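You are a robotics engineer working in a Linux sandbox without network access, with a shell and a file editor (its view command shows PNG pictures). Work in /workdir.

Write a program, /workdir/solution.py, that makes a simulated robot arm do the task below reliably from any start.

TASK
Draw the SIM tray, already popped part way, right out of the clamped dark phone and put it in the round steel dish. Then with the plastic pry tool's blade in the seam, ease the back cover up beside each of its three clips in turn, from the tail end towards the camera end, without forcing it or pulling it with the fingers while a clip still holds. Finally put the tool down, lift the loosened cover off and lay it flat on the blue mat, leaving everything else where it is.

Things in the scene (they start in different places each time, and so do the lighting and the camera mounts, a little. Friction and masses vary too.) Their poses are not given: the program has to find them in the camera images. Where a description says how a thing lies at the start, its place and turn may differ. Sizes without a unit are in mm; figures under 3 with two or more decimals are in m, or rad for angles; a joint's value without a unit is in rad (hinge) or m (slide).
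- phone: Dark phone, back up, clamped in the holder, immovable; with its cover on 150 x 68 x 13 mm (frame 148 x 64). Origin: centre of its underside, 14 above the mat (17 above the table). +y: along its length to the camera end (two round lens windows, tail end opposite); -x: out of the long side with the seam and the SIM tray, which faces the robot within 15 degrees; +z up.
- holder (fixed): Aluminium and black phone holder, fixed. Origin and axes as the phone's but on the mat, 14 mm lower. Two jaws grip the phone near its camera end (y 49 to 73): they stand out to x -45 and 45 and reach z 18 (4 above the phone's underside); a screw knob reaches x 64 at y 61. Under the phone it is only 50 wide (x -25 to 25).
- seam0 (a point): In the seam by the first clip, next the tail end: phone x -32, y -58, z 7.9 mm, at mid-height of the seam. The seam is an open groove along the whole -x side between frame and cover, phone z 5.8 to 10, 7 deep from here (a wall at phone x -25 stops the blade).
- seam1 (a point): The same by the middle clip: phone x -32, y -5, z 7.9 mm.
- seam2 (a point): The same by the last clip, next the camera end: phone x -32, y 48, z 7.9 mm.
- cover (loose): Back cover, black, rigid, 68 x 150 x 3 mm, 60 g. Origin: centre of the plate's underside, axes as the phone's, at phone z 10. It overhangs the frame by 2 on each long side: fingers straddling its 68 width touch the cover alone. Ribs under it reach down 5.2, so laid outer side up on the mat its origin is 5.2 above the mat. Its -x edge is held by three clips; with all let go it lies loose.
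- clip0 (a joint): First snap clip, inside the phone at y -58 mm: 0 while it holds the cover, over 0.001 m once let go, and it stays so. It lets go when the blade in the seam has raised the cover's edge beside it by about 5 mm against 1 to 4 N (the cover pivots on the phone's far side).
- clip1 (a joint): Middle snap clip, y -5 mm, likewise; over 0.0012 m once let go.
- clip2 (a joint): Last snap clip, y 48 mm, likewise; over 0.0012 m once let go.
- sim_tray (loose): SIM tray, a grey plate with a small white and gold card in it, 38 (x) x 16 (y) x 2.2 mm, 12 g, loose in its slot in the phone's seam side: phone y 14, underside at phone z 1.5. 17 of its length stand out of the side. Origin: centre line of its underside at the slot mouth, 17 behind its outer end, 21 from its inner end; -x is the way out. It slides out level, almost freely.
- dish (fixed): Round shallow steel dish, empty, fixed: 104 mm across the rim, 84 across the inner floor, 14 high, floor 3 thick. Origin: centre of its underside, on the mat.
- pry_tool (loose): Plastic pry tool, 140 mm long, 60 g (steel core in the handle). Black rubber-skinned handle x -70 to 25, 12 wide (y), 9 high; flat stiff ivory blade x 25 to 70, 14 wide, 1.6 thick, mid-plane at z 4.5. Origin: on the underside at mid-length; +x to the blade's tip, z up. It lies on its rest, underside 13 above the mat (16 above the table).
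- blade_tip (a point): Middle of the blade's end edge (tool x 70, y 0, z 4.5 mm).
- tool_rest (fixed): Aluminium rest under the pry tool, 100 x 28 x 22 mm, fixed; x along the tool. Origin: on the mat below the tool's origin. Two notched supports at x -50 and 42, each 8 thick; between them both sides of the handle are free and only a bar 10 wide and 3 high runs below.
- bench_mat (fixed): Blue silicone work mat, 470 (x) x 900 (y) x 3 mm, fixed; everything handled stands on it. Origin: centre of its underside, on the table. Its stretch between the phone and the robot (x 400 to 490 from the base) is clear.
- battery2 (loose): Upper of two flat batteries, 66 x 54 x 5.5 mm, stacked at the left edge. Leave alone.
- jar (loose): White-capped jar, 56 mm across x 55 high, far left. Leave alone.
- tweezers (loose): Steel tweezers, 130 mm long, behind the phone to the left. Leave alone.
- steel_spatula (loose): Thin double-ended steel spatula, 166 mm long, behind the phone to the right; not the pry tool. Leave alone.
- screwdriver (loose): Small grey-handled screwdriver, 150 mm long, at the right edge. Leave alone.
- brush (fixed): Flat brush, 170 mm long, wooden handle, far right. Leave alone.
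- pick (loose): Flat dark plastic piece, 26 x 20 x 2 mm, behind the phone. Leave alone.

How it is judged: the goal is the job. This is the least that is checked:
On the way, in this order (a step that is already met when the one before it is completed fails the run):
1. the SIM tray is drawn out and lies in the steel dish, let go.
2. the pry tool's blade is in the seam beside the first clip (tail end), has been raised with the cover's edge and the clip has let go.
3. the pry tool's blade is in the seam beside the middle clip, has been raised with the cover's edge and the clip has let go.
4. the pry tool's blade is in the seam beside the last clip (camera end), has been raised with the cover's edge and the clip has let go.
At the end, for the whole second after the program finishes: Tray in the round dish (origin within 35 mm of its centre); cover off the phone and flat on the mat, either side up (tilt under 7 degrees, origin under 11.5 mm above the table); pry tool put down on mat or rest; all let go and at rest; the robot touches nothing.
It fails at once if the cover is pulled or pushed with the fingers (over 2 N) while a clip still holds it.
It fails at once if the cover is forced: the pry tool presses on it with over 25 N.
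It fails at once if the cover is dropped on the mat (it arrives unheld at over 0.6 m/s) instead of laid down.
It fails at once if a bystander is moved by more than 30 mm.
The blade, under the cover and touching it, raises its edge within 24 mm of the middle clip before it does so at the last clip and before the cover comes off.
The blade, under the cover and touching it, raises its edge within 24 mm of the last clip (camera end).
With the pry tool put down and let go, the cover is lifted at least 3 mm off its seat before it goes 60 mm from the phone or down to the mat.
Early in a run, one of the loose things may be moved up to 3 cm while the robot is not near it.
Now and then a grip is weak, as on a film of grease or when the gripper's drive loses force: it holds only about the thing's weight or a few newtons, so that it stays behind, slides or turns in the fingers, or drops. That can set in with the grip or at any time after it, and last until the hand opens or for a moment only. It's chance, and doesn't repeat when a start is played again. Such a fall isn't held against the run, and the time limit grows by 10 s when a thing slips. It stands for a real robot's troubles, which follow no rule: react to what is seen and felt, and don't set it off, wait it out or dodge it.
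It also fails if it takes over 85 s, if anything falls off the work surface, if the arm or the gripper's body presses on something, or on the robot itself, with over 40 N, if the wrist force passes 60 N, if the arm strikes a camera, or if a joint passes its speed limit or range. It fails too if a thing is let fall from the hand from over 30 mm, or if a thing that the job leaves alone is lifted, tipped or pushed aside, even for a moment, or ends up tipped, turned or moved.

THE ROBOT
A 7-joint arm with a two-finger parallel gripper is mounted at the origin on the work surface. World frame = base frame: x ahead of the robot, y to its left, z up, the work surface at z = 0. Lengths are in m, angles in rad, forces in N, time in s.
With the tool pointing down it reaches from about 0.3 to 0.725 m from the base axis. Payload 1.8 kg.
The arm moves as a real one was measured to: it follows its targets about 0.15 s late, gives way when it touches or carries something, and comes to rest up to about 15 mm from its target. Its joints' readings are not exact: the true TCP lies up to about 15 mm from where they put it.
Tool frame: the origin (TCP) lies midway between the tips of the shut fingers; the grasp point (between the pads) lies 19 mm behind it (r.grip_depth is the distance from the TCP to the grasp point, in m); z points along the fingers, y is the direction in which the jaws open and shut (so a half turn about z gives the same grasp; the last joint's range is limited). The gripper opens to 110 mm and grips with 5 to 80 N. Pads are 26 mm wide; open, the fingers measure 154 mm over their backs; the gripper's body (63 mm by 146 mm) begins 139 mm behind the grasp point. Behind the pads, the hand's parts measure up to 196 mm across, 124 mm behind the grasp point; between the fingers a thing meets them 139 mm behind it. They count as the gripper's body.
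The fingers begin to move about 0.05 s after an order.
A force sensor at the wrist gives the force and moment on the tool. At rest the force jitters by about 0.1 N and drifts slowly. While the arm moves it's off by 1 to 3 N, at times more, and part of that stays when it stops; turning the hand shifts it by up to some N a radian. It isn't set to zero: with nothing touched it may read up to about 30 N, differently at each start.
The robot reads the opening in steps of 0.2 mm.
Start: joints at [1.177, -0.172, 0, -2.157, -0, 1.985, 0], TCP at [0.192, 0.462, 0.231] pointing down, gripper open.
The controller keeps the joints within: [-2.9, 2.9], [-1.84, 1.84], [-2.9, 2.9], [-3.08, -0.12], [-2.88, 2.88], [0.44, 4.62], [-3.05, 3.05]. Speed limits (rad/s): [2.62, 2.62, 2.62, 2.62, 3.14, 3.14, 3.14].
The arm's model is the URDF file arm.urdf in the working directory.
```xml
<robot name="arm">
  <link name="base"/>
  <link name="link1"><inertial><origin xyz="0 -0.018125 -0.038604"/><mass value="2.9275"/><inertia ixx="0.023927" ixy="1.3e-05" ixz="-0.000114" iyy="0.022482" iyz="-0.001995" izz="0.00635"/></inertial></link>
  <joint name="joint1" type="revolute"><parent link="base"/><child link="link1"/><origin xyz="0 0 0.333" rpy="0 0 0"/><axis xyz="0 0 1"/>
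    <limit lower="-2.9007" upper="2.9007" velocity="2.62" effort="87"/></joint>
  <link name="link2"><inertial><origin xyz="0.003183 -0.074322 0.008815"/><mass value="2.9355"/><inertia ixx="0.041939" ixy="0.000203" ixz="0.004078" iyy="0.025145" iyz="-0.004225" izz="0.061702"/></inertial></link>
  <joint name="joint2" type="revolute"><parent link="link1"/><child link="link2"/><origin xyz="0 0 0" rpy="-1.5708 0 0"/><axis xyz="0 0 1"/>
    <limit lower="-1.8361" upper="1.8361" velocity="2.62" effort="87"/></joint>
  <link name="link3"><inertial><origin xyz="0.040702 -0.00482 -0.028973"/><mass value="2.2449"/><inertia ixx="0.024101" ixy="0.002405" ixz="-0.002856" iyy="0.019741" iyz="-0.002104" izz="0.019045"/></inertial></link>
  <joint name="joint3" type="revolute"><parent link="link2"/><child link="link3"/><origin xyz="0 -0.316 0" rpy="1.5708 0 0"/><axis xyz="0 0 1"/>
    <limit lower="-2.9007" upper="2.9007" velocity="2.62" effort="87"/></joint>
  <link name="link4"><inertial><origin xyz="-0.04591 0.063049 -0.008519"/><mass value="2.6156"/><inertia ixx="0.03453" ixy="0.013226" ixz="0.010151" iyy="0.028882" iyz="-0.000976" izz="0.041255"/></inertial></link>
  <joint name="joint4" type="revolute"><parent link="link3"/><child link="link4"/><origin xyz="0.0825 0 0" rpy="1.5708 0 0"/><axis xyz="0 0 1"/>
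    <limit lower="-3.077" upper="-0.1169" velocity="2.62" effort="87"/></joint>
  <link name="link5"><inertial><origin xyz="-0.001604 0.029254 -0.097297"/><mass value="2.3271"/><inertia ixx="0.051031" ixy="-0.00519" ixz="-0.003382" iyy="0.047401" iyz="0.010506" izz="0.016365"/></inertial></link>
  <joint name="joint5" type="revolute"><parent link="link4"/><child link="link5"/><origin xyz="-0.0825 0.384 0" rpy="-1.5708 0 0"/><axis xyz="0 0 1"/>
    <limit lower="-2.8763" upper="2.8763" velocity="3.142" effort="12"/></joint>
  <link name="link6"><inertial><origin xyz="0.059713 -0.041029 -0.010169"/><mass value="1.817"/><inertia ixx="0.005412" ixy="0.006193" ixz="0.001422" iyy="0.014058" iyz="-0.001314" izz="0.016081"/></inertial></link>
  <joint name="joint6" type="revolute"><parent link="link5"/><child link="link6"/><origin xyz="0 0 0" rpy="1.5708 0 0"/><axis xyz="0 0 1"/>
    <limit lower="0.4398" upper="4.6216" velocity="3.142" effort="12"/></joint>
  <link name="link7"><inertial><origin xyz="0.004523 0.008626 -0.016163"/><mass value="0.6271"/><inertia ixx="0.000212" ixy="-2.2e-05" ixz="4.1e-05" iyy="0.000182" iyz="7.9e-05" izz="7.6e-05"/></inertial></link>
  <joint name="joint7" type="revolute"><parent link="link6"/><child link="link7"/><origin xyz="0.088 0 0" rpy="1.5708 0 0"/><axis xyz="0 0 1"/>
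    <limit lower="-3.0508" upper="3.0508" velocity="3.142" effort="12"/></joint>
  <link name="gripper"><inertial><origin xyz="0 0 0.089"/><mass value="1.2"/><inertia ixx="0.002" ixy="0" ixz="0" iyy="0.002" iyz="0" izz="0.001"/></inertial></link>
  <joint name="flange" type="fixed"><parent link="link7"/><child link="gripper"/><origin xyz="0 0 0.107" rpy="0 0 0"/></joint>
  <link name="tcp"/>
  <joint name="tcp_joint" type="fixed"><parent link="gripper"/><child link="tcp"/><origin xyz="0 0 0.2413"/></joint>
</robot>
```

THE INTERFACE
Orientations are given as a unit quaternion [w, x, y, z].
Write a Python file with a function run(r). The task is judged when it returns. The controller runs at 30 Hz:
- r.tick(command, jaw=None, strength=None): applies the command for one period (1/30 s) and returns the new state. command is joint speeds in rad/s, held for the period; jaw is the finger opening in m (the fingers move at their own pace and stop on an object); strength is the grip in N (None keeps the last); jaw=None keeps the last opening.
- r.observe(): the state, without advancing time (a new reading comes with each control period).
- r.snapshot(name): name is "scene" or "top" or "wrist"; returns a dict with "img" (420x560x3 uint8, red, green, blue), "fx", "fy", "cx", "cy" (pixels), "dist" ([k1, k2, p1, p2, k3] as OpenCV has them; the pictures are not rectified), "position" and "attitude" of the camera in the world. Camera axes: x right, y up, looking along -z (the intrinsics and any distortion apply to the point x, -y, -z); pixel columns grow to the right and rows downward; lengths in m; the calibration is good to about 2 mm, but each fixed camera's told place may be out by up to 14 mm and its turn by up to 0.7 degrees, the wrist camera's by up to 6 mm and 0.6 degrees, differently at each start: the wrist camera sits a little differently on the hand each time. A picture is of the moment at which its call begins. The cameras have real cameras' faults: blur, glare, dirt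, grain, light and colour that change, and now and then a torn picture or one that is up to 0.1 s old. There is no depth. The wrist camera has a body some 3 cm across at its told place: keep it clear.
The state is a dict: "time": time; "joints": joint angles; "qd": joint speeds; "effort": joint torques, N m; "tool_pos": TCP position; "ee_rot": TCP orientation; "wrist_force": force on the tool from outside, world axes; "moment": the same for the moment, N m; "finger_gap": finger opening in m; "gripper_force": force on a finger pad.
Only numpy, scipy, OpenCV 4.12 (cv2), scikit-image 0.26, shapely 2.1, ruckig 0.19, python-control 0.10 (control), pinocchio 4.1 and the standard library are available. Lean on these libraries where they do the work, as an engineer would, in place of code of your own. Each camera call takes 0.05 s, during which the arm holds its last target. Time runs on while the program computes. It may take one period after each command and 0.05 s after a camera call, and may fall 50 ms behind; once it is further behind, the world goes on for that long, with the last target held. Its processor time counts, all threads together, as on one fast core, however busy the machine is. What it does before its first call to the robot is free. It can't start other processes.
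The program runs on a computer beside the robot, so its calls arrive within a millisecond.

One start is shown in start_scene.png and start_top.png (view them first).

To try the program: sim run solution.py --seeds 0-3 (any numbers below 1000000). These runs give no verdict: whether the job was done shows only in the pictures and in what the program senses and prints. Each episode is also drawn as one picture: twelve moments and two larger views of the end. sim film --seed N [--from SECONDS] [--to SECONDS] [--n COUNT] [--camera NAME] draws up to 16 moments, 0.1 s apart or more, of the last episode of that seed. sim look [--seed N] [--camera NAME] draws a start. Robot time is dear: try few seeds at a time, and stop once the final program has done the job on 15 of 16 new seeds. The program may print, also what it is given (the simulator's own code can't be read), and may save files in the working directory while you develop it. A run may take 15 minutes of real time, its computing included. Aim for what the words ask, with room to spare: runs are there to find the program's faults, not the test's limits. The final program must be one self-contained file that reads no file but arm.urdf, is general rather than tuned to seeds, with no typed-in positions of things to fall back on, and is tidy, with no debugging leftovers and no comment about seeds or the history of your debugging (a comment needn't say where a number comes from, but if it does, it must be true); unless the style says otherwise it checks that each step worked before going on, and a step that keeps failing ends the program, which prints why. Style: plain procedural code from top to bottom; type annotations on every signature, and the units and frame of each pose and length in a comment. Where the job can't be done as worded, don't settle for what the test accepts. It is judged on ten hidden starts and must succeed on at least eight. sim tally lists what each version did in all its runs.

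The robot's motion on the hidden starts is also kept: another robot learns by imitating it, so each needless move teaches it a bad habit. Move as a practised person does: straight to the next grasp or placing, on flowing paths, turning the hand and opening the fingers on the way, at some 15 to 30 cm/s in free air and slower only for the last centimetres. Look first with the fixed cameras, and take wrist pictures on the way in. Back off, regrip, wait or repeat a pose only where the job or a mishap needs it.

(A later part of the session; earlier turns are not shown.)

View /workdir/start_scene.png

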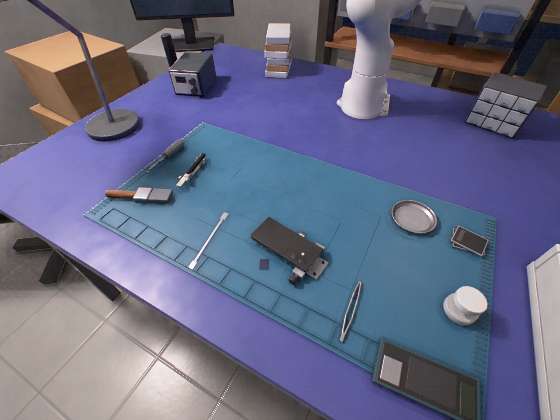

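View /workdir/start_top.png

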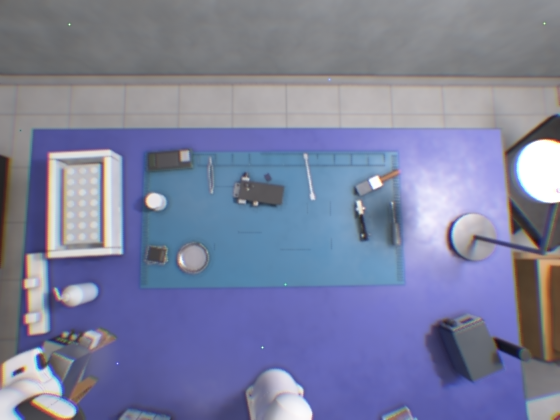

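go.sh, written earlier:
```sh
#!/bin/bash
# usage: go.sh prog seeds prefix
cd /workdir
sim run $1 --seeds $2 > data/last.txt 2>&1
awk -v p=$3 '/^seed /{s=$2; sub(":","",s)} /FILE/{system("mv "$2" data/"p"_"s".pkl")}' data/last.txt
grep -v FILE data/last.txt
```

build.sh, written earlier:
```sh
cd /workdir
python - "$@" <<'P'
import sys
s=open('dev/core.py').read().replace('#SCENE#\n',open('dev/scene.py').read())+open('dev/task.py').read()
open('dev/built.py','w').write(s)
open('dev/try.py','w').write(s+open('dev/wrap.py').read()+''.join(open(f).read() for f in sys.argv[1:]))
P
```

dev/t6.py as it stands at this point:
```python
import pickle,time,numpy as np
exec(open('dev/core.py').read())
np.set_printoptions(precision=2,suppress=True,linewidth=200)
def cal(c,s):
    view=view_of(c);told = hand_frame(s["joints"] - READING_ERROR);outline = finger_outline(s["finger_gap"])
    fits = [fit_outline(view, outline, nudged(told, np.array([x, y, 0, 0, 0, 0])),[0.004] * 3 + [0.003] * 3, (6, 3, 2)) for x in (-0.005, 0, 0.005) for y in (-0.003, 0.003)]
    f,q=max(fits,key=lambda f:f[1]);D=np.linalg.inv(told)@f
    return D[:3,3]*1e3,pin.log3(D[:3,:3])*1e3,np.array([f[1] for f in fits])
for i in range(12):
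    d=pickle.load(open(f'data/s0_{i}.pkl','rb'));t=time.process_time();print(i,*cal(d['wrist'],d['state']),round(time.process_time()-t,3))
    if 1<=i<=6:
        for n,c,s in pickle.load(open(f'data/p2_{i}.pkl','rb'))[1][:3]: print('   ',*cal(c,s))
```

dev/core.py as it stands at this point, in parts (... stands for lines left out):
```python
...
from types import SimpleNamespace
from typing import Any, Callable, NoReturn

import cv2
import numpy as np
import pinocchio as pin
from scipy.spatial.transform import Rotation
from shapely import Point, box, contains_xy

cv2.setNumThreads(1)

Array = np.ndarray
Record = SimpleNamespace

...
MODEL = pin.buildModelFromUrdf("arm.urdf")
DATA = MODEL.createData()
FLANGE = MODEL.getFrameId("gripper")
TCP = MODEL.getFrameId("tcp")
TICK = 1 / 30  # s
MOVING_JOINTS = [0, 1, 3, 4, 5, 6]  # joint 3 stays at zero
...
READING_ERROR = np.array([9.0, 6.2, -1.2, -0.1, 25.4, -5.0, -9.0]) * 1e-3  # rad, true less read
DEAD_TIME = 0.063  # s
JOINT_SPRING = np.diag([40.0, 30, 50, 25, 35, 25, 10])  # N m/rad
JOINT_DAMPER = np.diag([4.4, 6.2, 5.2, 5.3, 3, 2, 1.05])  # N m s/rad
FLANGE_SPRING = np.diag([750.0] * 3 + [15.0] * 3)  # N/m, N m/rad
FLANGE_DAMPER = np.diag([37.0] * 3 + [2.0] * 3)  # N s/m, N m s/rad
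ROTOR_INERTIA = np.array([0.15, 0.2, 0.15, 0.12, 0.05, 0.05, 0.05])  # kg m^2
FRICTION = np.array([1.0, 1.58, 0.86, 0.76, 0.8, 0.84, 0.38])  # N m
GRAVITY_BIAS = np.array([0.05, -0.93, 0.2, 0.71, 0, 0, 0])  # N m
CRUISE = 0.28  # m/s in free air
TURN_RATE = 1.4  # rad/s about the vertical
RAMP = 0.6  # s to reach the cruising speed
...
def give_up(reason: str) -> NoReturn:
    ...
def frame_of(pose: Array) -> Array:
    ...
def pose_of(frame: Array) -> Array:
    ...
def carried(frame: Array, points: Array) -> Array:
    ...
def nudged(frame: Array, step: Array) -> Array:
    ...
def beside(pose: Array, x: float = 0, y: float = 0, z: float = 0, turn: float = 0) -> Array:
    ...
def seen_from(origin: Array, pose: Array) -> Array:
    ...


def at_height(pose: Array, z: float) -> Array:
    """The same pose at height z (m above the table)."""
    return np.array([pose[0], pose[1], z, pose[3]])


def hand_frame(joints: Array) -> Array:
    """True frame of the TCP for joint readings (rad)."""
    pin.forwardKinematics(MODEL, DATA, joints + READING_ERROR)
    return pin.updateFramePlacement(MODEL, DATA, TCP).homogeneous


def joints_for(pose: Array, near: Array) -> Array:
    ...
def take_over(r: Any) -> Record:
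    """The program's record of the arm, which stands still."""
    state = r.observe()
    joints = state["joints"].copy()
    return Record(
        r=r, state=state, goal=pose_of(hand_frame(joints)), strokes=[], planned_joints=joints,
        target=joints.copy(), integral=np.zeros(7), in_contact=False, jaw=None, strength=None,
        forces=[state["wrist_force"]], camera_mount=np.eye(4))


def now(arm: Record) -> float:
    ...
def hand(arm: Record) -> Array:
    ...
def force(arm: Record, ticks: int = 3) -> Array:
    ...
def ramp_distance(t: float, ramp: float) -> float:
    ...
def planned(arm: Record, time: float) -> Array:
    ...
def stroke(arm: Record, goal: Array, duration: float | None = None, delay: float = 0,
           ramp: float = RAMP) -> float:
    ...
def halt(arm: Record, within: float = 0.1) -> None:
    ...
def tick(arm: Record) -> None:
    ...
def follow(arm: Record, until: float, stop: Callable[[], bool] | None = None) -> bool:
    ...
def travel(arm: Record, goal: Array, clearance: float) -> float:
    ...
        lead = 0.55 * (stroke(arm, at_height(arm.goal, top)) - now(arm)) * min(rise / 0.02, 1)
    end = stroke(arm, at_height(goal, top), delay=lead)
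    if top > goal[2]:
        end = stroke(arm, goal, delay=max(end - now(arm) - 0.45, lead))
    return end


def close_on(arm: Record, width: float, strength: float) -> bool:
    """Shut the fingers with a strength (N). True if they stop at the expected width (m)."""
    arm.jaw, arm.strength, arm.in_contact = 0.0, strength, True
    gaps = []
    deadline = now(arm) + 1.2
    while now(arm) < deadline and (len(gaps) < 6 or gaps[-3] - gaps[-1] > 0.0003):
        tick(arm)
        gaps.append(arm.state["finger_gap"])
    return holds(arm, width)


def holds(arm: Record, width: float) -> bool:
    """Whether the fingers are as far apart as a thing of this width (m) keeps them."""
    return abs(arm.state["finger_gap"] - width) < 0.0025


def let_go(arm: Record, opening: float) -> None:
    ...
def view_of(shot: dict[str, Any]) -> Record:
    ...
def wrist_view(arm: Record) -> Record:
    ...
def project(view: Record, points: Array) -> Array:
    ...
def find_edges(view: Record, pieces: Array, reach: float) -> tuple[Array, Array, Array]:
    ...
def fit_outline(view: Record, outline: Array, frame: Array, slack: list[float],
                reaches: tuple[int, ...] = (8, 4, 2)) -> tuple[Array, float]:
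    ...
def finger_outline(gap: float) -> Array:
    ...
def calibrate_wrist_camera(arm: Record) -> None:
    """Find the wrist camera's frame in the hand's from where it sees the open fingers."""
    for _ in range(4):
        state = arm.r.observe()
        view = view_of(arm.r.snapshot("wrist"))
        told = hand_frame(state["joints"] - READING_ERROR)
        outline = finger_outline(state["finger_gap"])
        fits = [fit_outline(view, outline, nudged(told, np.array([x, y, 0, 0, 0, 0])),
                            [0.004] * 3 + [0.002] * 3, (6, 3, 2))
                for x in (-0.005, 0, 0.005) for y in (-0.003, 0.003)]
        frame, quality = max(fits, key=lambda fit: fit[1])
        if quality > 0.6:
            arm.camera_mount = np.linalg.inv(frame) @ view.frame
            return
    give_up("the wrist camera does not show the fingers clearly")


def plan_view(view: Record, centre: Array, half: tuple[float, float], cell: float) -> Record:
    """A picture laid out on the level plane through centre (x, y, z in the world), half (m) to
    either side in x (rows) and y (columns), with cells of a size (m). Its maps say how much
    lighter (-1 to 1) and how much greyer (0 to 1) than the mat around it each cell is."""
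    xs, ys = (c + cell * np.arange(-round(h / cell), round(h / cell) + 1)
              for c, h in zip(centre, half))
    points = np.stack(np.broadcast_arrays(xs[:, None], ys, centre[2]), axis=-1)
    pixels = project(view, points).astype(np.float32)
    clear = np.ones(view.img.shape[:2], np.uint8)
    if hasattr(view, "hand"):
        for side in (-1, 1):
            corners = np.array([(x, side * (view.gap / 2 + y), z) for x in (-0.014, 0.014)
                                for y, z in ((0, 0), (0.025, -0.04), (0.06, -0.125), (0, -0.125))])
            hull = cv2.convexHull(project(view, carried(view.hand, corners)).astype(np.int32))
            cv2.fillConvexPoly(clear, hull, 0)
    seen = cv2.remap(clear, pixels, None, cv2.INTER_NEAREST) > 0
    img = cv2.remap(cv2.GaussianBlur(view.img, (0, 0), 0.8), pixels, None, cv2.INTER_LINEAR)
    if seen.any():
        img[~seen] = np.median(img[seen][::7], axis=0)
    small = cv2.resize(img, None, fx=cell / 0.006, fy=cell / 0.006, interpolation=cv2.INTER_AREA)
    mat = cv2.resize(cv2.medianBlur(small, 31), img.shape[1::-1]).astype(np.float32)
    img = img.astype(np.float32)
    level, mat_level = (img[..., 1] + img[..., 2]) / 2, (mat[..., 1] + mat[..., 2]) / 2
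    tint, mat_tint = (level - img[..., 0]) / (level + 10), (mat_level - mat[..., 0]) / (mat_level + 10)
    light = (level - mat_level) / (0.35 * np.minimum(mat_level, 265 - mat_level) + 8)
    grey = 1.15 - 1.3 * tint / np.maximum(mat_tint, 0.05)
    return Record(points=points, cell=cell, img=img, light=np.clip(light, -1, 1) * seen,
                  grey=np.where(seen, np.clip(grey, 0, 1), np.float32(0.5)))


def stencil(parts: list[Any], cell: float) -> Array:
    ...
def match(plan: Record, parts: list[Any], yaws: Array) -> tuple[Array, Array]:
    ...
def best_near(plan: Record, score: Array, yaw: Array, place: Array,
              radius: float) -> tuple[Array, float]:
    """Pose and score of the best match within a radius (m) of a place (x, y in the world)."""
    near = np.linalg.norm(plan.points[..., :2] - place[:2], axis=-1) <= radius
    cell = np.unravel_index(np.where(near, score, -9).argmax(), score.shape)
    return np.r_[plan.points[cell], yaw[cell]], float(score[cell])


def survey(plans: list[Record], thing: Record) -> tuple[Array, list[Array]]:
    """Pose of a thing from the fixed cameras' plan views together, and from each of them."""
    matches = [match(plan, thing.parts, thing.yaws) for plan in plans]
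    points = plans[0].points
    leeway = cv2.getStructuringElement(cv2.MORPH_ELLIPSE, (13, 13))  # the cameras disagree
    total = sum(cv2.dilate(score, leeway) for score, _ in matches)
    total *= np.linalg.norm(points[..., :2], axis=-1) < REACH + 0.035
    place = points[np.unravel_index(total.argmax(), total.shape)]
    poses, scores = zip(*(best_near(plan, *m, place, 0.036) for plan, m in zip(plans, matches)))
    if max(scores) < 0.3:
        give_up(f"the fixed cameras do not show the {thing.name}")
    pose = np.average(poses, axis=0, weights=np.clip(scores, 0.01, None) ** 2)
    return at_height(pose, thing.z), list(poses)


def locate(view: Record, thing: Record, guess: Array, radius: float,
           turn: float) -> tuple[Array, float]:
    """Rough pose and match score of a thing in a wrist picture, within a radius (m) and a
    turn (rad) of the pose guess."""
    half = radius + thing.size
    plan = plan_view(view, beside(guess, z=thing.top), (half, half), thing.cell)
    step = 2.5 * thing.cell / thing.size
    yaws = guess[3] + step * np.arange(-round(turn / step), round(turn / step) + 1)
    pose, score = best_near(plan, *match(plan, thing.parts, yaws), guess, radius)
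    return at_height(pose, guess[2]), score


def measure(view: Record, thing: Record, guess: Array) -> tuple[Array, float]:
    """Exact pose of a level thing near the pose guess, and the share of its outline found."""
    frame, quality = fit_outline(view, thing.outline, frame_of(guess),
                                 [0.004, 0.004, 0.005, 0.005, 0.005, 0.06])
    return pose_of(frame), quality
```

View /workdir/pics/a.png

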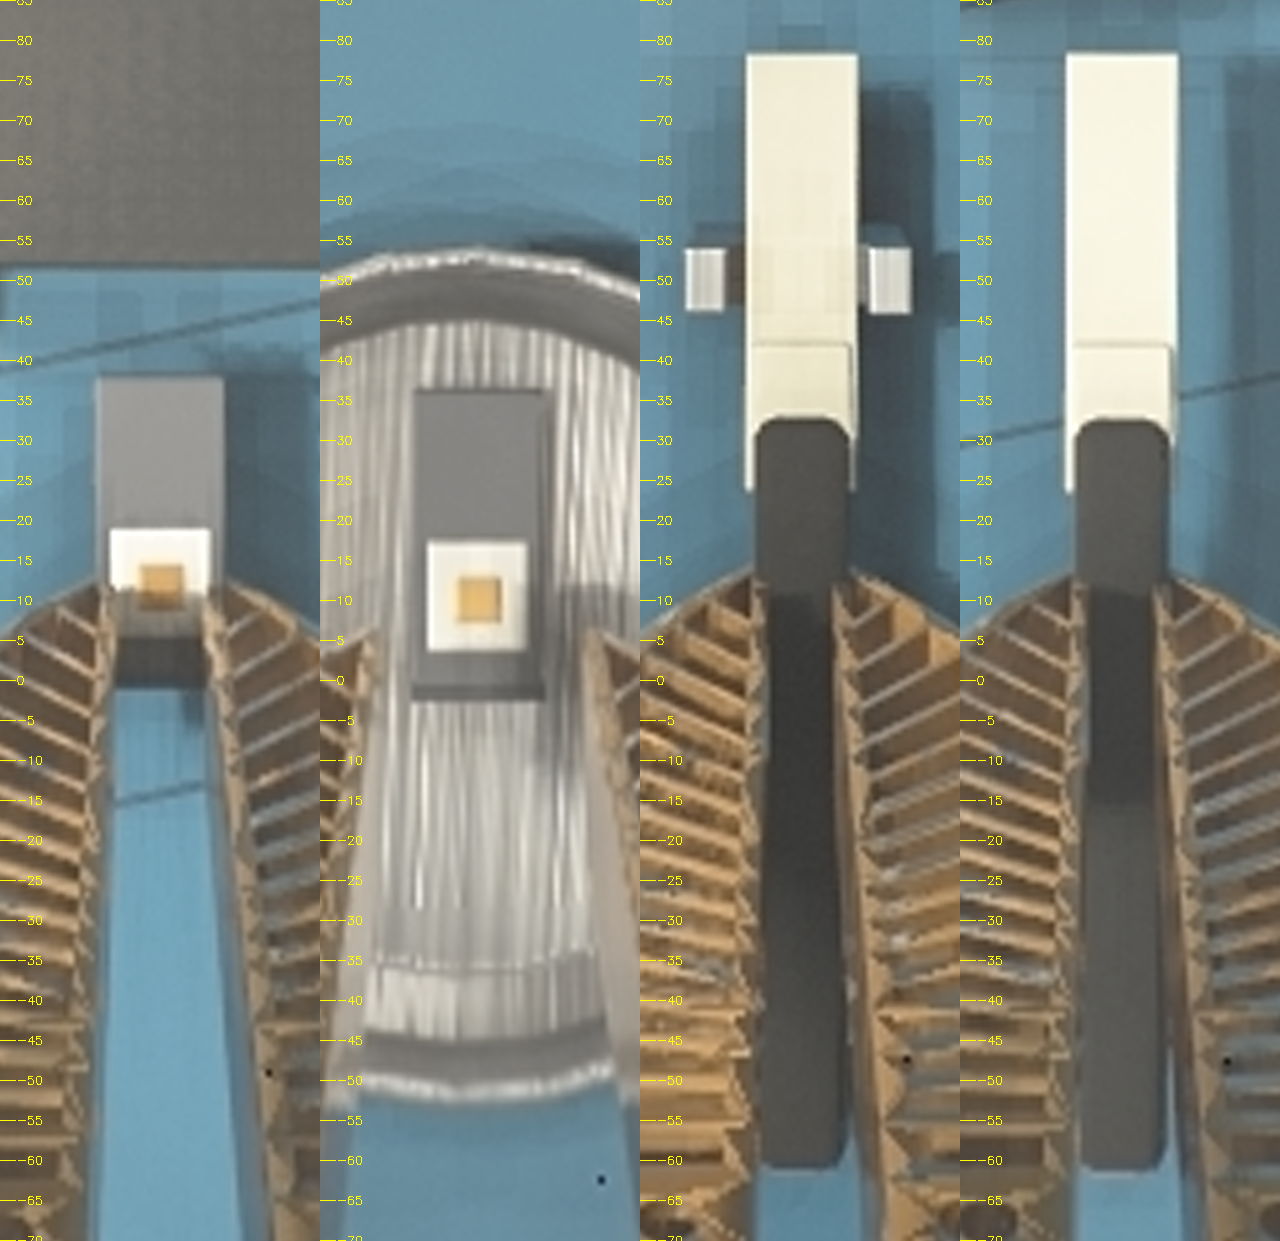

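```bash
cd /workdir; cat > dev/scene.py <<'E'
# ---------------------------------------------------------------- the things

REACH = 0.725  # m from the base axis
MAT_Z, DISH_FLOOR_Z = 0.003, 0.006  # m above the table
CLEAR_STRETCH = (0.40, 0.49)  # m, world x: the part of the mat that the task leaves clear
CLIPS_Y = (-0.058, -0.005, 0.048)  # m, phone frame, tail end first
SEAM_Z = 0.0079  # m, phone frame, mid-height of the seam
BLADE_TIP = (0.07, 0.0, 0.0045)  # m, tool frame
TRAY_SEAT = (-0.030, 0.014, 0.0015)  # m, phone frame, centre of the popped tray's underside
TRAY_WIDTH, HANDLE_WIDTH, COVER_WIDTH = 0.016, 0.012, 0.068  # m

# Shapes seen from above, in mm.
PLATE, HOLDER_FOOT = box(-34, -75, 34, 75), box(-25, 75, 25, 93)  # phone frame
PHONE_AND_HOLDER = PLATE | box(-45, 49, 64, 95)  # phone frame
HANDLE, BLADE, TOOL_AND_REST = box(-70, -6, 25, 6), box(25, -7, 70, 7), box(-70, -14, 70, 14)
TRAY_PLATE, CARD = box(-19, -8, 19, 8), box(-13.5, -6, 0, 6)  # from the tray's centre
TRAY_END = box(-30, -20, -6, 20)  # the part of the popped tray that shows beside the phone
DISH_DISC = Point(0, 0).buffer(52)


def ring(shape: Polygon, width: float) -> Polygon:
    """The band of a width (mm) around a shape (mm)."""
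    return shape.buffer(width, join_style="mitre") - shape


def pieces_of(lines: list[Any], length: float) -> Array:
    """Lines between points (mm), cut into pieces (n, 2, 3; m) of about a length (mm).
    The camera must see the thing on the left of each line."""
    pieces = []
    for start, end in np.array(lines, float):
        points = np.linspace(start, end, max(1, round(np.linalg.norm(end - start) / length)) + 1)
        pieces += zip(points[:-1], points[1:])
    return np.array(pieces) * 1e-3


PLATE_CORNERS = [(x, y, 13) for x, y in PLATE.exterior.coords]  # mm, phone frame
PLATE_OUTLINE = pieces_of(list(zip(PLATE_CORNERS[:-1], PLATE_CORNERS[1:])), 8)
HANDLE_TAIL = pieces_of([[(-70, 3, 8), (-70, -3, 8)]], 2)
HANDLE_NOSE = pieces_of([[(25, -3, 8.5), (25, 3, 8.5)]], 2)
TOOL_OUTLINE = np.r_[
    pieces_of([[(46, -7, 5.3), (70, -7, 5.3)], [(70, 7, 5.3), (46, 7, 5.3)]], 5),
    pieces_of([[(-66, -6, 7), (12, -6, 7)], [(12, 6, 7), (-66, 6, 7)]], 10),
    pieces_of([[(70, -6, 5.3), (70, 6, 5.3)]], 2.5), HANDLE_TAIL]

# How each thing looks. z: height of its origin where it starts; top: height of its face above
# the origin; size: its radius with a margin; cell: resolution to search at; surround: width of
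# the background it is compared with (all m). parts: areas with a weight each for being lighter
# and for being greyer than that background. The cover is given the frame of the phone it is on.
PHONE = Record(
    name="phone", z=0.017, top=0.013, size=0.1, cell=0.002, surround=0.18, outline=PLATE_OUTLINE,
    parts=[(PLATE, -0.25, 0.8), (ring(PLATE, 12) & box(-50, -90, 50, 45), 0.1, -0.8),
           (HOLDER_FOOT, 0.15, 0)])
COVER = Record(
    name="cover", z=0.017, top=0.013, size=0.1, cell=0.002, surround=0.3, outline=PLATE_OUTLINE,
    parts=[(PLATE, -0.2, 0.8), (ring(PLATE, 6), 0.2, -0.8)])
TOOL = Record(
    name="pry tool", z=0.016, top=0.006, size=0.085, cell=0.002, surround=0.18,
    outline=TOOL_OUTLINE,
    parts=[(HANDLE, -0.52, 0.12), (ring(HANDLE, 8), 0.4, -0.12),
           (BLADE, 0.27, 0.08), (ring(BLADE, 8), -0.15, -0.08)])
DISH = Record(
    name="dish", z=MAT_Z, top=0.014, size=0.07, cell=0.002, surround=0.24,
    parts=[(ring(Point(0, 0).buffer(25), 25), 0, 1), (ring(DISH_DISC.buffer(2), 14), 0, -1)])
TRAY = Record(
    top=0.002, size=0.03, cell=0.001, surround=0.18,
    parts=[(TRAY_PLATE, 0, 0.8), (ring(TRAY_PLATE, 5), 0, -0.8),
           (CARD, 0.2, 0), (TRAY_PLATE - CARD, -0.2, 0)])
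TRAY_IN_SLOT = Record(
    top=0.002, size=0.03, cell=0.001, surround=0.18,
    parts=[(shape & TRAY_END, light, grey) for shape, light, grey in TRAY.parts])
TRAY_ON_GREY = Record(
    top=0.002, size=0.03, cell=0.001, surround=0.05,
    parts=[(CARD, 0.6, 0), (TRAY_PLATE - CARD, -0.8, 0), (ring(TRAY_PLATE, 4), 0.2, 0)])

E
python - <<'E'
s=open('dev/core.py').read()
def rep(a,b):
    global s
    assert s.count(a)==1,a
    s=s.replace(a,b)
rep("from shapely import Point, box, contains_xy","from shapely import Point, Polygon, affinity, box, contains_xy")
rep('''def hand_frame(''','''def placed(shape: Polygon, pose: Array) -> Polygon:
    """A shape (mm, in its thing's frame) in the world (m) when the thing is at a pose."""
    frame = frame_of(pose)
    return affinity.affine_transform(shape, [*(frame[:2, :2].ravel() * 1e-3), *pose[:2]])


def hand_frame(''')
rep('''def close_on(''','''def feel_to(arm: Record, goal: Array, duration: float, limit: float = 4.5,
            early: float = 0) -> bool:
    """Move to the pose goal in a duration (s) unless the force changes by more than limit (N),
    and return a time early (s) before the end. True if the way was free."""
    before = force(arm, 8)
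    if not follow(arm, stroke(arm, goal, duration) - early,
                  lambda: np.linalg.norm(force(arm, 2) - before) > limit):
        return True
    halt(arm, 0.05)
    follow(arm, stroke(arm, hand(arm), 0.2))
    return False


def carry(arm: Record, until: float, width: float) -> bool:
    """Follow the path up to a time (s) with a thing of a width (m). If the thing leaves the
    fingers, note the hand's pose at that moment, stop and return False."""
    if not follow(arm, until, lambda: not holds(arm, width)):
        return True
    arm.lost_at = hand(arm)
    halt(arm, 0.3)
    return False


def close_on(''')
rep("camera_mount=np.eye(4))","camera_mount=np.eye(4), lost_at=None)")
rep('''    """Whether the fingers are as far apart as a thing of this width (m) keeps them."""
    return abs(arm.state["finger_gap"] - width) < 0.0025''','''    """Whether a thing of this width (m) keeps the fingers apart; their soft pads give a little."""
    return -0.006 < arm.state["finger_gap"] - width < 0.004''')
rep('''def plan_view(view: Record, centre: Array, half: tuple[float, float], cell: float) -> Record:''','''def plan_view(view: Record, centre: Array, half: tuple[float, float], cell: float,
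              surround: float) -> Record:''')
rep('''than the mat around it each cell is."""''','''each cell is than the background within a
    square of side surround (m). What the fingers hide counts as neutral."""''')
rep('''    small = cv2.resize(img, None, fx=cell / 0.006, fy=cell / 0.006, interpolation=cv2.INTER_AREA)
    mat = cv2.resize(cv2.medianBlur(small, 31), img.shape[1::-1]).astype(np.float32)''','''    shrink = 31 * cell / surround
    small = cv2.resize(img, None, fx=shrink, fy=shrink, interpolation=cv2.INTER_AREA)
    mat = cv2.resize(cv2.medianBlur(small, 31), img.shape[1::-1]).astype(np.float32)''')
rep('''def survey(plans: list[Record], thing: Record) -> tuple[Array, list[Array]]:
    """Pose of a thing from the fixed cameras' plan views together, and from each of them."""
    matches = [match(plan, thing.parts, thing.yaws) for plan in plans]''','''def survey(plans: list[Record], thing: Record, turn: float) -> tuple[Array, list[Array]]:
    """Pose of a thing, its yaw within a turn (rad) of zero, from the fixed cameras' plan views
    together, and its pose from each of them."""
    yaws = 0.14 * np.arange(-round(turn / 0.14), round(turn / 0.14) + 1)
    matches = [match(plan, thing.parts, yaws) for plan in plans]''')
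rep("(half, half), thing.cell)","(half, half), thing.cell, thing.surround)")
a=s.index("def measure(")
s=s[:a]+'''def measure(view: Record, thing: Record, guess: Array, tilt: float) -> tuple[Array, float]:
    """Exact frame of a thing near the pose guess, tilted by up to about tilt (rad), and the
    share of its outline that was found."""
    slack = [0.004, 0.004, 0.006, tilt, tilt, 0.06]
    fits = [fit_outline(view, thing.outline, frame_of(beside(guess, turn=turn)), slack)
            for turn in (-0.025, 0.025)]
    return max(fits, key=lambda fit: fit[1])
'''
open('dev/core.py','w').write(s)
E
cat > dev/task.py <<'E'


def handle_marks(view: Record, held: Array) -> Array:
    """How far (pixels) the two ends of the tool's handle are from where they would be with the
    tool at held (x, y, z, turn from the hand's pose). NaN for an end that is not seen."""
    frame = view.hand @ np.diag([1.0, -1, -1, 1]) @ frame_of(held)
    marks = []
    for end in (HANDLE_TAIL, HANDLE_NOSE):
        pieces = carried(frame, end)
        pixels, normal, trust = find_edges(view, pieces, 7)
        shift = ((pixels - project(view, pieces.mean(axis=1))) * normal).sum(axis=1)
        marks.append(np.median(shift) if np.median(trust) > 0.2 else np.nan)
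    return np.array(marks)


def free_place(bench: Record, shape: Polygon, near: Array) -> Array:
    """The pose on bare mat, closest to the pose near and with its yaw, that has room for a
    shape (mm) and for the fingers."""
    cell = 0.006  # m
    bare = []
    for view in bench.views:
        plan = plan_view(view, np.array([0.5, 0, MAT_Z]), (0.25, 0.36), cell, 0.18)
        red, green = plan.img[..., 0], plan.img[..., 1]
        teal = cv2.GaussianBlur((green - red) / (green + red + 20), (0, 0), 0.8)
        bare.append(teal > 0.45 * np.median(teal))
    x, y = plan.points[..., 0], plan.points[..., 1]
    taken = (placed(PHONE_AND_HOLDER, bench.phone) | placed(DISH_DISC, bench.dish)
             | placed(TOOL_AND_REST, bench.tool))
    blocked = ~np.any(bare, axis=0) + 10.0 * contains_xy(taken.buffer(0.008), x, y)
    room = placed(shape.buffer(14), np.array([0, 0, 0, near[3]]))
    steps = cell * np.arange(-17, 18)
    footprint = contains_xy(room, steps[:, None], steps)
    cost = 5 * cv2.filter2D(blocked, -1, footprint / footprint.sum())
    cost += np.hypot(x - near[0], y - near[1]) + 1.5 * abs(x - np.clip(x, *CLEAR_STRETCH))
    cost[(abs(y) > 0.25) | (x < 0.37) | (x > 0.6)] = np.inf
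    best = np.unravel_index(cost.argmin(), cost.shape)
    if cost[best] > 1:
        give_up("there is no room on the mat")
    return np.r_[plan.points[best], near[3]]


# ---------------------------------------------------------------- the job
# bench holds the poses of the phone, the dish and the tool's resting place, and the fixed
# cameras' first pictures. A grip is the hand's x, y, z (m) and turn (rad) in a thing's frame.

LOOK_Z, HOVER_Z, CARRY_Z = 0.075, 0.046, 0.05  # m above the table, TCP
TRAY_GRIP = (-0.0205, 0.0, -0.0025, 0.0)  # keeps the pads 3.5 mm clear of the cover
TOOL_GRIP = (0.0, 0.0, 0.0, 0.0)
BLADE_OUT_X, BLADE_IN_X = -0.042, -0.0275  # m, phone frame
PRY_Z = 0.0157  # m, phone frame: with its mid-plane here the blade has raised the cover 6.5 mm
TRIES = 4


def look_over_bench(arm: Record) -> Record:
    """Rough poses of the phone, the dish and the tool from the two fixed cameras."""
    views = [view_of(arm.r.snapshot(name)) for name in ("top", "scene")]
    plans = [plan_view(view, np.array([0.54, 0, 0.022]), (0.24, 0.46), 0.004, 0.186)
             for view in views]
    phone, phone_by_view = survey(plans, PHONE, 0.42)
    return Record(views=views, phone=phone, phone_by_view=phone_by_view,
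                  dish=survey(plans, DISH, 0)[0], tool=survey(plans, TOOL, 1.0)[0])


def home_in(arm: Record, thing: Record, guess: Array, grip: tuple[float, ...],
            radius: float = 0.05, turn: float = 0.18, tilt: float = 0.005) -> Array:
    """Fly to a grip on a thing within a radius (m) and a turn (rad) of the pose guess, taking
    pictures on the way down until two agree. Ends just above it; returns the thing's frame."""
    follow(arm, travel(arm, at_height(beside(guess, *grip), LOOK_Z), LOOK_Z - 0.015) - 0.3)
    previous = None
    for _ in range(7):
        view = wrist_view(arm)
        start = locate(view, thing, guess, radius, turn)[0] if previous is None else previous
        frame, quality = measure(view, thing, start, tilt)
        pose = pose_of(frame)
        DBG(thing.name, now(arm), 'guess', guess * 1e3, 'start', start * 1e3, 'found', pose * 1e3, round(quality, 2))
        if previous is not None and quality > 0.55:
            change = seen_from(previous, pose)
            if np.linalg.norm(change[:3]) < 0.004 and abs(change[3]) < 0.06:
                return frame
        if quality > 0.4:
            previous = pose
            follow(arm, stroke(arm, at_height(beside(pose, *grip), HOVER_Z), 0.7) - 0.2)
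        else:
            previous = None
            follow(arm, now(arm) + 0.25)
    give_up(f"the wrist camera does not show the {thing.name}")


def find_phone(arm: Record, bench: Record) -> None:
    """Go to just above the SIM tray, measuring the phone, and correct the other poses by it."""
    arm.jaw = 0.034
    grip = tuple(np.r_[TRAY_SEAT, 0] + TRAY_GRIP)
    phone = pose_of(home_in(arm, PHONE, bench.phone, grip))

    # The phone's known height tells how far the camera is from the fingertips.
    sight = arm.camera_mount[:3, 3] / arm.camera_mount[2, 3] * (phone[2] - PHONE.z)  # hand frame
    arm.camera_mount[:3, 3] += sight
    phone[:3] += hand_frame(arm.state["joints"])[:3, :3] @ sight

    for view, seen in zip(bench.views, bench.phone_by_view):
        view.frame[:2, 3] += (phone - seen)[:2]
    for pose in (bench.dish, bench.tool):
        pose[:2] += (phone - bench.phone)[:2]
    bench.phone = at_height(phone, PHONE.z)


def find_lost_tray(arm: Record, bench: Record, maybe_in_slot: bool) -> Array | None:
    """Look where the tray left the fingers. Returns its pose, or None if it lies in the dish."""
    place = at_height(beside(arm.lost_at, x=0.015), MAT_Z)
    seat = beside(bench.phone, *TRAY_SEAT)
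    arm.jaw, arm.in_contact = 0.06, False
    follow(arm, stroke(arm, at_height(arm.goal, CARRY_Z)) - 0.3)
    follow(arm, stroke(arm, at_height(beside(place, x=-0.04), LOOK_Z)))
    for _ in range(3):
        view = wrist_view(arm)
        if maybe_in_slot:
            tray, score = locate(view, TRAY_IN_SLOT, beside(seat, x=-0.01), 0.014, 0)
            DBG('slot', seen_from(seat, tray) * 1e3, score)
            x, y = seen_from(seat, tray)[:2]
            if score > 0.45 and abs(y) < 0.003:
                return beside(seat, x=min(x, 0))
        tray, score = locate(view, TRAY, place, 0.075, np.pi)
        DBG('mat', tray * 1e3, score)
        if score > 0.52:
            return tray
        if np.linalg.norm((place - bench.dish)[:2]) < 0.11:
            tray, score = locate(view, TRAY_ON_GREY, at_height(bench.dish, DISH_FLOOR_Z), 0.04, np.pi)
            DBG('dish', seen_from(bench.dish, tray) * 1e3, score)
            if score > 0.3:
                return None if np.linalg.norm((tray - bench.dish)[:2]) < 0.029 else tray
        tray, score = locate(view, TRAY_ON_GREY, at_height(place, PHONE.z + PHONE.top), 0.06, np.pi)
        DBG('cover', tray * 1e3, score)
        if score > 0.4 and placed(PLATE, bench.phone).contains(Point(tray[:2])):
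            return tray
        follow(arm, now(arm) + 0.2)
    give_up("the SIM tray fell and is not to be seen")


def grip_on_fallen_tray(arm: Record, bench: Record, tray: Array) -> Array:
    """Pose of the hand for taking a tray that lies flat, the fingers off the phone's cover."""
    tray = beside(tray, turn=-np.pi * round((tray[3] - arm.goal[3]) / np.pi))
    if tray[2] > PHONE.z:
        return beside(tray, z=0.001)
    for x in (0, -0.01, 0.01, -0.02, 0.02):  # m along the tray
        grip = beside(tray, x=x, z=0.0002)
        if placed(box(-16, -30, 16, 30), grip).disjoint(placed(PLATE, bench.phone)):
            return grip
    give_up("the SIM tray fell too close to the phone to be picked up")


def lay_tray_in_dish(arm: Record, bench: Record, ahead: float) -> bool:
    """Carry the held tray, whose centre is ahead (m) of the TCP, into the dish and let go."""
    dish = np.r_[bench.dish[:3], arm.goal[3]]
    over = at_height(beside(dish, x=-ahead / 2), CARRY_Z)
    if not carry(arm, travel(arm, over, CARRY_Z) - 0.3, TRAY_WIDTH):
        return False
    for _ in range(3):
        seen, score = locate(wrist_view(arm), DISH, dish, 0.04, 0)
        DBG('dish', dish * 1e3, seen * 1e3, score)
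        if score > 0.3:
            bench.dish = dish = seen
            break
        tick(arm)
    feel_to(arm, at_height(beside(dish, x=-ahead / 2), DISH_FLOOR_Z + 0.0015), 1.0)
    if not carry(arm, now(arm) + TICK, TRAY_WIDTH):
        return False
    let_go(arm, 0.026)
    return True


def move_tray(arm: Record, bench: Record) -> None:
    """Draw the SIM tray out of the phone and lay it in the dish."""
    seat = beside(bench.phone, *TRAY_SEAT)
    tray = seat
    for attempt in range(TRIES):
        in_slot = abs(tray[2] - seat[2]) < 0.001
        grip = beside(tray, *TRAY_GRIP) if in_slot else grip_on_fallen_tray(arm, bench, tray)
        if attempt > 0:
            arm.jaw = 0.032
            follow(arm, stroke(arm, at_height(grip, HOVER_Z)) - 0.2)
        feel_to(arm, grip, 0.8 if in_slot else 1.1)
        caught = close_on(arm, TRAY_WIDTH, 10)
        held = caught
        arm.lost_at = hand(arm)
        if held and in_slot:
            held = carry(arm, stroke(arm, beside(arm.goal, x=-0.038), 0.9) - 0.25, TRAY_WIDTH)
        arm.in_contact = False
        if held and lay_tray_in_dish(arm, bench, seen_from(grip, tray)[0]):
            return
        print("The SIM tray is not in the fingers; looking for it.")
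        tray = find_lost_tray(arm, bench, in_slot and caught)
        if tray is None:
            return
    give_up("the SIM tray keeps slipping")


def hand_for_tool(held: Array, tool: Array) -> Array:
    """Pose of the hand that puts the tool, held at x, y, z, turn from it, at the pose tool."""
    return beside(tool, *seen_from(held, np.zeros(4)))


def take_tool(arm: Record, bench: Record, guess: Array, fallen: bool) -> Record | None:
    """Grip the pry tool near the pose guess. Returns its pose, whether it lies level, its x, y,
    z, turn from the hand's pose (held) and its handle's marks; None if it was missed."""
    radius, turn = (0.08, 1.0) if fallen else (0.055, 0.25)
    arm.in_contact = False
    follow(arm, stroke(arm, at_height(arm.goal, max(arm.goal[2], LOOK_Z - 0.015))) - 0.45)
    arm.jaw = 0.07 if fallen else 0.044
    tool = pose_of(home_in(arm, TOOL, guess, TOOL_GRIP, radius, turn))
    support = min((TOOL.z, MAT_Z), key=lambda z: abs(z - tool[2]))
    on_phone = placed(HANDLE | BLADE, tool).intersects(placed(PLATE, bench.phone))
    level = abs(support - tool[2]) < 0.003 and not on_phone
    if fallen:
        level = level and (support == MAT_Z or np.linalg.norm((tool - bench.tool)[:2]) < 0.015)
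        arm.jaw = 0.032
    tool[2] = support if level else tool[2] - 0.005
    grip = at_height(beside(tool, *TOOL_GRIP), max(tool[2], MAT_Z + 0.001))
    if placed(box(-15, -24, 15, 24), grip).intersects(placed(PLATE, bench.phone)):
        grip = beside(grip, x=-0.045)
        if placed(box(-15, -24, 15, 24), grip).intersects(placed(PLATE, bench.phone)):
            give_up("the pry tool fell on the phone and cannot be gripped clear of the cover")
        level = False
    level = feel_to(arm, grip, 0.8 if grip[2] > 0.01 else 1.0) and level
    if not close_on(arm, HANDLE_WIDTH, 60):
        arm.lost_at = hand(arm)
        return None
    view = wrist_view(arm)
    held = seen_from(pose_of(view.hand), tool)
    held[1] = held[3] = 0  # the fingers have centred it
    marks = handle_marks(view, held)
    DBG('held', held * 1e3, marks, level, arm.state['finger_gap'])
    arm.in_contact = False
    if on_phone:
        follow(arm, stroke(arm, beside(arm.goal, x=-0.02)) - 0.15)
    return Record(pose=tool, level=level, held=held, marks=marks)


def tool_is_firm(arm: Record, grasp: Record) -> bool:
    """Whether the tool is still in the fingers just as it was gripped."""
    for _ in range(2):
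        if not holds(arm, HANDLE_WIDTH):
            return False
        shift = handle_marks(wrist_view(arm), grasp.held) - grasp.marks
        DBG('firm', now(arm), shift)
        if (abs(shift) < 1.3).all():
            return True
        follow(arm, now(arm) + 2 * TICK)
    return False


def blade_at(bench: Record, grasp: Record, x: float, y: float, z: float) -> Array:
    """Pose of the hand that puts the blade's tip at x, y, z (m, phone frame), square to the seam."""
    return hand_for_tool(grasp.held, beside(bench.phone, *(np.array([x, y, z]) - BLADE_TIP)))


def enter_seam(arm: Record, bench: Record, grasp: Record, y: float) -> float | None:
    """Push the blade into the seam at y (m, phone frame), a little lower or higher if it meets
    the phone's side. Returns the correction to its height (m); None if the tool slips."""
    for offset in (0, -0.0015, 0.0015, -0.003, 0.003):
        if offset:
            follow(arm, stroke(arm, blade_at(bench, grasp, -0.038, y, SEAM_Z + offset), 0.6))
            if not tool_is_firm(arm, grasp):
                return None
        if feel_to(arm, blade_at(bench, grasp, BLADE_IN_X, y, SEAM_Z + offset), 0.7, 3):
            return offset
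    give_up("the blade does not find the seam")


def raise_edge(arm: Record, goal: Array) -> bool:
    """Ease the blade up until the hand is at the pose goal. False if that takes too much force."""
    before = force(arm, 4)
    if not feel_to(arm, goal, 0.9, 9):
        return False
    for _ in range(5):
        short = goal[2] - hand(arm)[2]
        if short < 0.0007:
            return True
        if np.linalg.norm(force(arm) - before) > 9:
            return False
        follow(arm, stroke(arm, beside(arm.goal, z=min(short, 0.0015)), 0.3))
    return False


def pry_clips(arm: Record, bench: Record, grasp: Record, clips: list[float]) -> list[float]:
    """Raise the cover beside each of the clips (y in m, phone frame) in turn, sliding the blade
    along the seam between them. Stops if the tool slips; returns the clips that are left."""
    outside = blade_at(bench, grasp, BLADE_OUT_X, clips[0], SEAM_Z)
    end = travel(arm, at_height(outside, CARRY_Z), CARRY_Z)
    if not (carry(arm, now(arm) + 0.55, HANDLE_WIDTH) and tool_is_firm(arm, grasp)
            and carry(arm, end - 0.3, HANDLE_WIDTH)
            and feel_to(arm, outside, 0.8, early=0.12) and tool_is_firm(arm, grasp)):
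        halt(arm, 0.3)
        return clips

    left = list(clips)
    offset = enter_seam(arm, bench, grasp, left[0])
    while offset is not None:
        in_seam = blade_at(bench, grasp, BLADE_IN_X, left[0], SEAM_Z + offset)
        raised = raise_edge(arm, beside(in_seam, z=PRY_Z - SEAM_Z))
        if not tool_is_firm(arm, grasp):
            break
        if not raised:
            give_up("a clip does not let go under a gentle force")
        left.pop(0)
        feel_to(arm, in_seam, 0.5, early=0.07)
        if not left or not feel_to(
                arm, blade_at(bench, grasp, BLADE_IN_X, left[0], SEAM_Z + offset), 0.85, 6):
            break
    follow(arm, stroke(arm, beside(arm.goal, x=-0.022), 0.6) - 0.2)
    return left


def put_tool_down(arm: Record, bench: Record, grasp: Record, firm: bool) -> bool:
    """Lay the tool on its resting place and let go. One that is askew is held lightly and
    lowered until it is felt to lie, which levels it. False if it is lost on the way."""
    goal = hand_for_tool(grasp.held, bench.tool)
    if not carry(arm, travel(arm, at_height(goal, CARRY_Z), CARRY_Z) - 0.3, HANDLE_WIDTH):
        return False
    if firm:
        feel_to(arm, goal, 1.0)
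    else:
        arm.strength = 8
        follow(arm, stroke(arm, beside(goal, z=0.01), 0.8) - 0.25)
        feel_to(arm, at_height(goal, max(goal[2] - 0.009, MAT_Z + 0.001)), 1.2)
    if not carry(arm, now(arm) + TICK, HANDLE_WIDTH):
        return False
    let_go(arm, 0.03)
    return True


def release_clips(arm: Record, bench: Record) -> None:
    """Take the pry tool, ease the three clips open with it and put it back."""
    clips = list(CLIPS_Y)
    guess, fallen = bench.tool, False
    for attempt in range(TRIES + 1):
        grasp = take_tool(arm, bench, guess, fallen)
        if grasp is not None:
            if attempt == 0:
                bench.tool = grasp.pose if grasp.level else free_place(bench, TOOL_AND_REST, guess)
            if grasp.level and clips:
                clips = pry_clips(arm, bench, grasp, clips)
            laid = put_tool_down(arm, bench, grasp, grasp.level and not clips)
            if laid and not clips:
                return
        fallen = grasp is None or not laid
        guess = at_height(arm.lost_at, (TOOL.z + MAT_Z) / 2) if fallen else bench.tool
        print("The pry tool is not firmly in the fingers; taking it again.")
    give_up("the pry tool keeps slipping")


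def lies_on_mat(cover: Array) -> bool:
    """Whether the cover, at this frame, lies flat on the mat."""
    top = carried(cover, np.array([0, 0, COVER.top]))
    return top[2] < MAT_Z + 0.0115 and cover[2, 2] > np.cos(0.1)


def move_cover(arm: Record, bench: Record) -> None:
    """Lift the loose cover off the phone and lay it on the mat."""
    turn = np.pi / 2 * (1 if arm.goal[3] > bench.phone[3] else -1)
    grip = (0.0, 0.0, 0.0065, turn)  # the fingertips reach 3.5 mm below the plate
    place = free_place(bench, PLATE | box(-45, -15, 45, 15), bench.phone)
    place[2] = MAT_Z + 0.0052 - 0.01  # its ribs on the mat
    guess, radius, turn, tilt = bench.phone, 0.012, 0.1, 0.02
    DBG('place', place * 1e3)
    for _ in range(TRIES):
        follow(arm, stroke(arm, at_height(arm.goal, LOOK_Z - 0.015)) - 0.45)
        arm.jaw, arm.in_contact = 0.092, False
        frame = home_in(arm, COVER, guess, grip, radius, turn, tilt)
        if lies_on_mat(frame):
            return
        cover = pose_of(frame)
        if abs(cover[2] - PHONE.z) < 0.0025:
            cover[2] = PHONE.z
        goal = beside(cover, *grip)
        feel_to(arm, at_height(goal, max(goal[2], MAT_Z + 0.002)), 0.7)
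        held = close_on(arm, COVER_WIDTH, 18)
        DBG('cover gap', arm.state['finger_gap'])
        arm.lost_at, arm.in_contact = hand(arm), False
        goal = beside(place, *grip)
        if held and carry(arm, travel(arm, at_height(goal, CARRY_Z), CARRY_Z) - 0.3, COVER_WIDTH):
            feel_to(arm, at_height(goal, max(goal[2], MAT_Z + 0.0012)), 1.1)
            let_go(arm, 0.084)
            follow(arm, stroke(arm, at_height(arm.goal, LOOK_Z - 0.015)))
            frame, quality = measure(wrist_view(arm), COVER, place, 0.02)
            DBG('laid', pose_of(frame) * 1e3, quality, frame[2, :2])
            if quality > 0.55 and lies_on_mat(frame):
                return
            arm.lost_at = hand(arm)
        print("The cover is not seen to lie on the mat; looking for it.")
        guess = beside(arm.lost_at, turn=-grip[3])
        guess[2] = PHONE.z if np.linalg.norm((guess - bench.phone)[:2]) < 0.035 else place[2]
        radius, turn, tilt = 0.045, 0.4, 0.1
    give_up("the cover keeps slipping")


def run(r: Any) -> None:
    """Do the whole job."""
    arm = take_over(r)
    try:
        bench = look_over_bench(arm)
        calibrate_wrist_camera(arm)
        find_phone(arm, bench)
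        DBG.phone(r, bench.phone)
        move_tray(arm, bench)
        release_clips(arm, bench)
        move_cover(arm, bench)
        print("Done.")
    except RuntimeError as reason:
        print(f"Stopped: {reason}.")
        halt(arm, 0.3)
    follow(arm, now(arm) + 0.2)
    r.tick(np.zeros(7))
E
cat >> dev/wrap.py <<'E'
def DBG(*a): print(*[round(float(x),4) if isinstance(x,float) else x for x in a])
DBG.phone=lambda r,p:setattr(r,'phone',p)
E
sed -i 's|^open(.dev/built.py.,.w.).write(s)|open("dev/built.py","w").write("".join(l for l in s.splitlines(True) if not l.strip().startswith("DBG")))|' dev/build.sh
python - <<'E'
s=open('/workdir/dev/core.py').read()
s=s.replace('''            arm.camera_mount = np.linalg.inv(frame) @ view.frame
''','''            arm.camera_mount = np.linalg.inv(frame) @ view.frame
            tick(arm)
''')
open('/workdir/dev/core.py','w').write(s)
E
bash dev/build.sh; dev/go.sh dev/try.py 0-1 r
```

```text
seed 0: ran (26.48 s, 0.55 s of it while the program computed)
  peaks (forces smoothed over 0.04 s; joint_speed as a share of its limit): {'wrist_N': 5.17, 'joint_speed': 0.32}
  printed:
    phone 3.0333 guess [ 496.7 -130.5   17.  -280. ] start [ 500.7 -122.5   17.  -230. ] found [ 501.4 -123.    16.  -244.2] 0.78
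    phone 3.5833 guess [ 496.7 -130.5   17.  -280. ] start [ 501.4 -123.    16.  -244.2] found [ 501.4 -122.9   16.6 -241.5] 0.76
    dish [ 551.8 -304.5    3.  -241.5] [ 553.8 -308.5    3.  -241.5] 0.8053
    pry tool 11.25 guess [ 553.1  225.3   16.  -280. ] start [ 551.1  221.3   16.  -280. ] found [ 552.8  220.9   16.9 -296.7] 0.82
    pry tool 11.8 guess [ 553.1  225.3   16.  -280. ] start [ 552.8  220.9   16.9 -296.7] found [ 552.5  221.4   16.6 -291.5] 0.97
    held [0.2 0.  0.2 0. ] [-0.5  1.1] True 0.0088
    The pry tool is not firmly in the fingers; taking it again.
    pry tool 14.2333 guess [ 553.4  221.6    9.5 -292.3] start [ 549.4  221.6    9.5 -292.3] found [ 552.5  220.5   16.3 -273.4] 1.0
    pry tool 14.8 guess [ 553.4  221.6    9.5 -292.3] start [ 552.5  220.5   16.3 -273.4] found [ 552.6  220.3   16.1 -273.2] 0.97
    The pry tool is not firmly in the fingers; taking it again.
    pry tool 16.9833 guess [ 552.3  220.5    9.5 -272.8] start [ 552.3  224.5    9.5 -272.8] found [ 555.   222.6   16.1 -289.6] 0.97
    pry tool 17.5583 guess [ 552.3  220.5    9.5 -272.8] start [ 555.   222.6   16.1 -289.6] found [ 555.1  222.5   16.7 -289.6] 0.94
    The pry tool is not firmly in the fingers; taking it again.
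    pry tool 19.7417 guess [ 555.2  222.     9.5 -289. ] start [ 551.2  224.     9.5 -289. ] found [ 554.9  222.5   16.4 -287.8] 1.0
    pry tool 20.3167 guess [ 555.2  222.     9.5 -289. ] start [ 554.9  222.5   16.4 -287.8] found [ 555.   222.4   16.4 -288.5] 0.91
    The pry tool is not firmly in the fingers; taking it again.
    pry tool 22.5 guess [ 555.   222.1    9.5 -288.6] start [ 547.   220.1    9.5 -288.6] found [ 547.1  221.5    4.  -312.1] 0.41
    pry tool 23.05 guess [ 555.   222.1    9.5 -288.6] start [ 547.1  221.5    4.  -312.1] found [ 548.9  223.2    6.5 -243.1] 0.59
    pry tool 23.6 guess [ 555.   222.1    9.5 -288.6] start [ 548.9  223.2    6.5 -243.1] found [ 548.4  222.4    6.9 -239. ] 0.62
    The pry tool is not firmly in the fingers; taking it again.
    Stopped: the pry tool keeps slipping.
seed 1: ran (33.5 s, 0.18 s of it while the program computed)
  peaks (forces smoothed over 0.04 s; joint_speed as a share of its limit): {'wrist_N': 3.07, 'joint_speed': 0.58}
  printed:
    phone 2.9 guess [679.1  74.7  17.  280. ] start [681.1  72.7  17.  230. ] found [681.   72.3  16.9 242.4] 0.81
    phone 3.45 guess [679.1  74.7  17.  280. ] start [681.   72.3  16.9 242.4] found [681.   72.3  17.2 244.4] 0.8
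    dish [560.4 205.5   3.  244.4] [556.4 207.5   3.  244.4] 0.5421
    pry tool 10.2833 guess [ 562.  -197.6   16.   140. ] start [ 558.  -205.6   16.   140. ] found [ 559.3 -205.7   15.3  127.8] 0.68
    pry tool 10.8333 guess [ 562.  -197.6   16.   140. ] start [ 559.3 -205.7   15.3  127.8] found [ 559.3 -205.7   15.9  135.2] 0.97
    held [-0.   0.   0.2  0. ] [0.5 0.5] True 0.0088
    firm 12.5 [0.1 0.1]
    firm 14.1833 [ 0. -0.]
    firm 15.9 [-0.  -0.1]
    firm 18.25 [-0.  -0.1]
    firm 20.6 [-0.1 -0.1]
    place [488.   72.   -1.8 244.4]
    cover 26.7833 guess [680.9  72.3  17.  244.4] start [680.9  72.3  17.  244.4] found [680.8  73.   15.5 240. ] 0.89
    cover 27.3333 guess [680.9  72.3  17.  244.4] start [680.8  73.   15.5 240. ] found [680.9  73.4  15.3 240.7] 0.98
    cover gap 0.0651
    laid [487.4  72.8  -4.4 249.1] 0.963 [0. 0.]
    Done.
seed 0 drawn, picture: /workdir/pics/film_26_0.png
seed 1 drawn, picture: /workdir/pics/film_26_1.png
2 run
```

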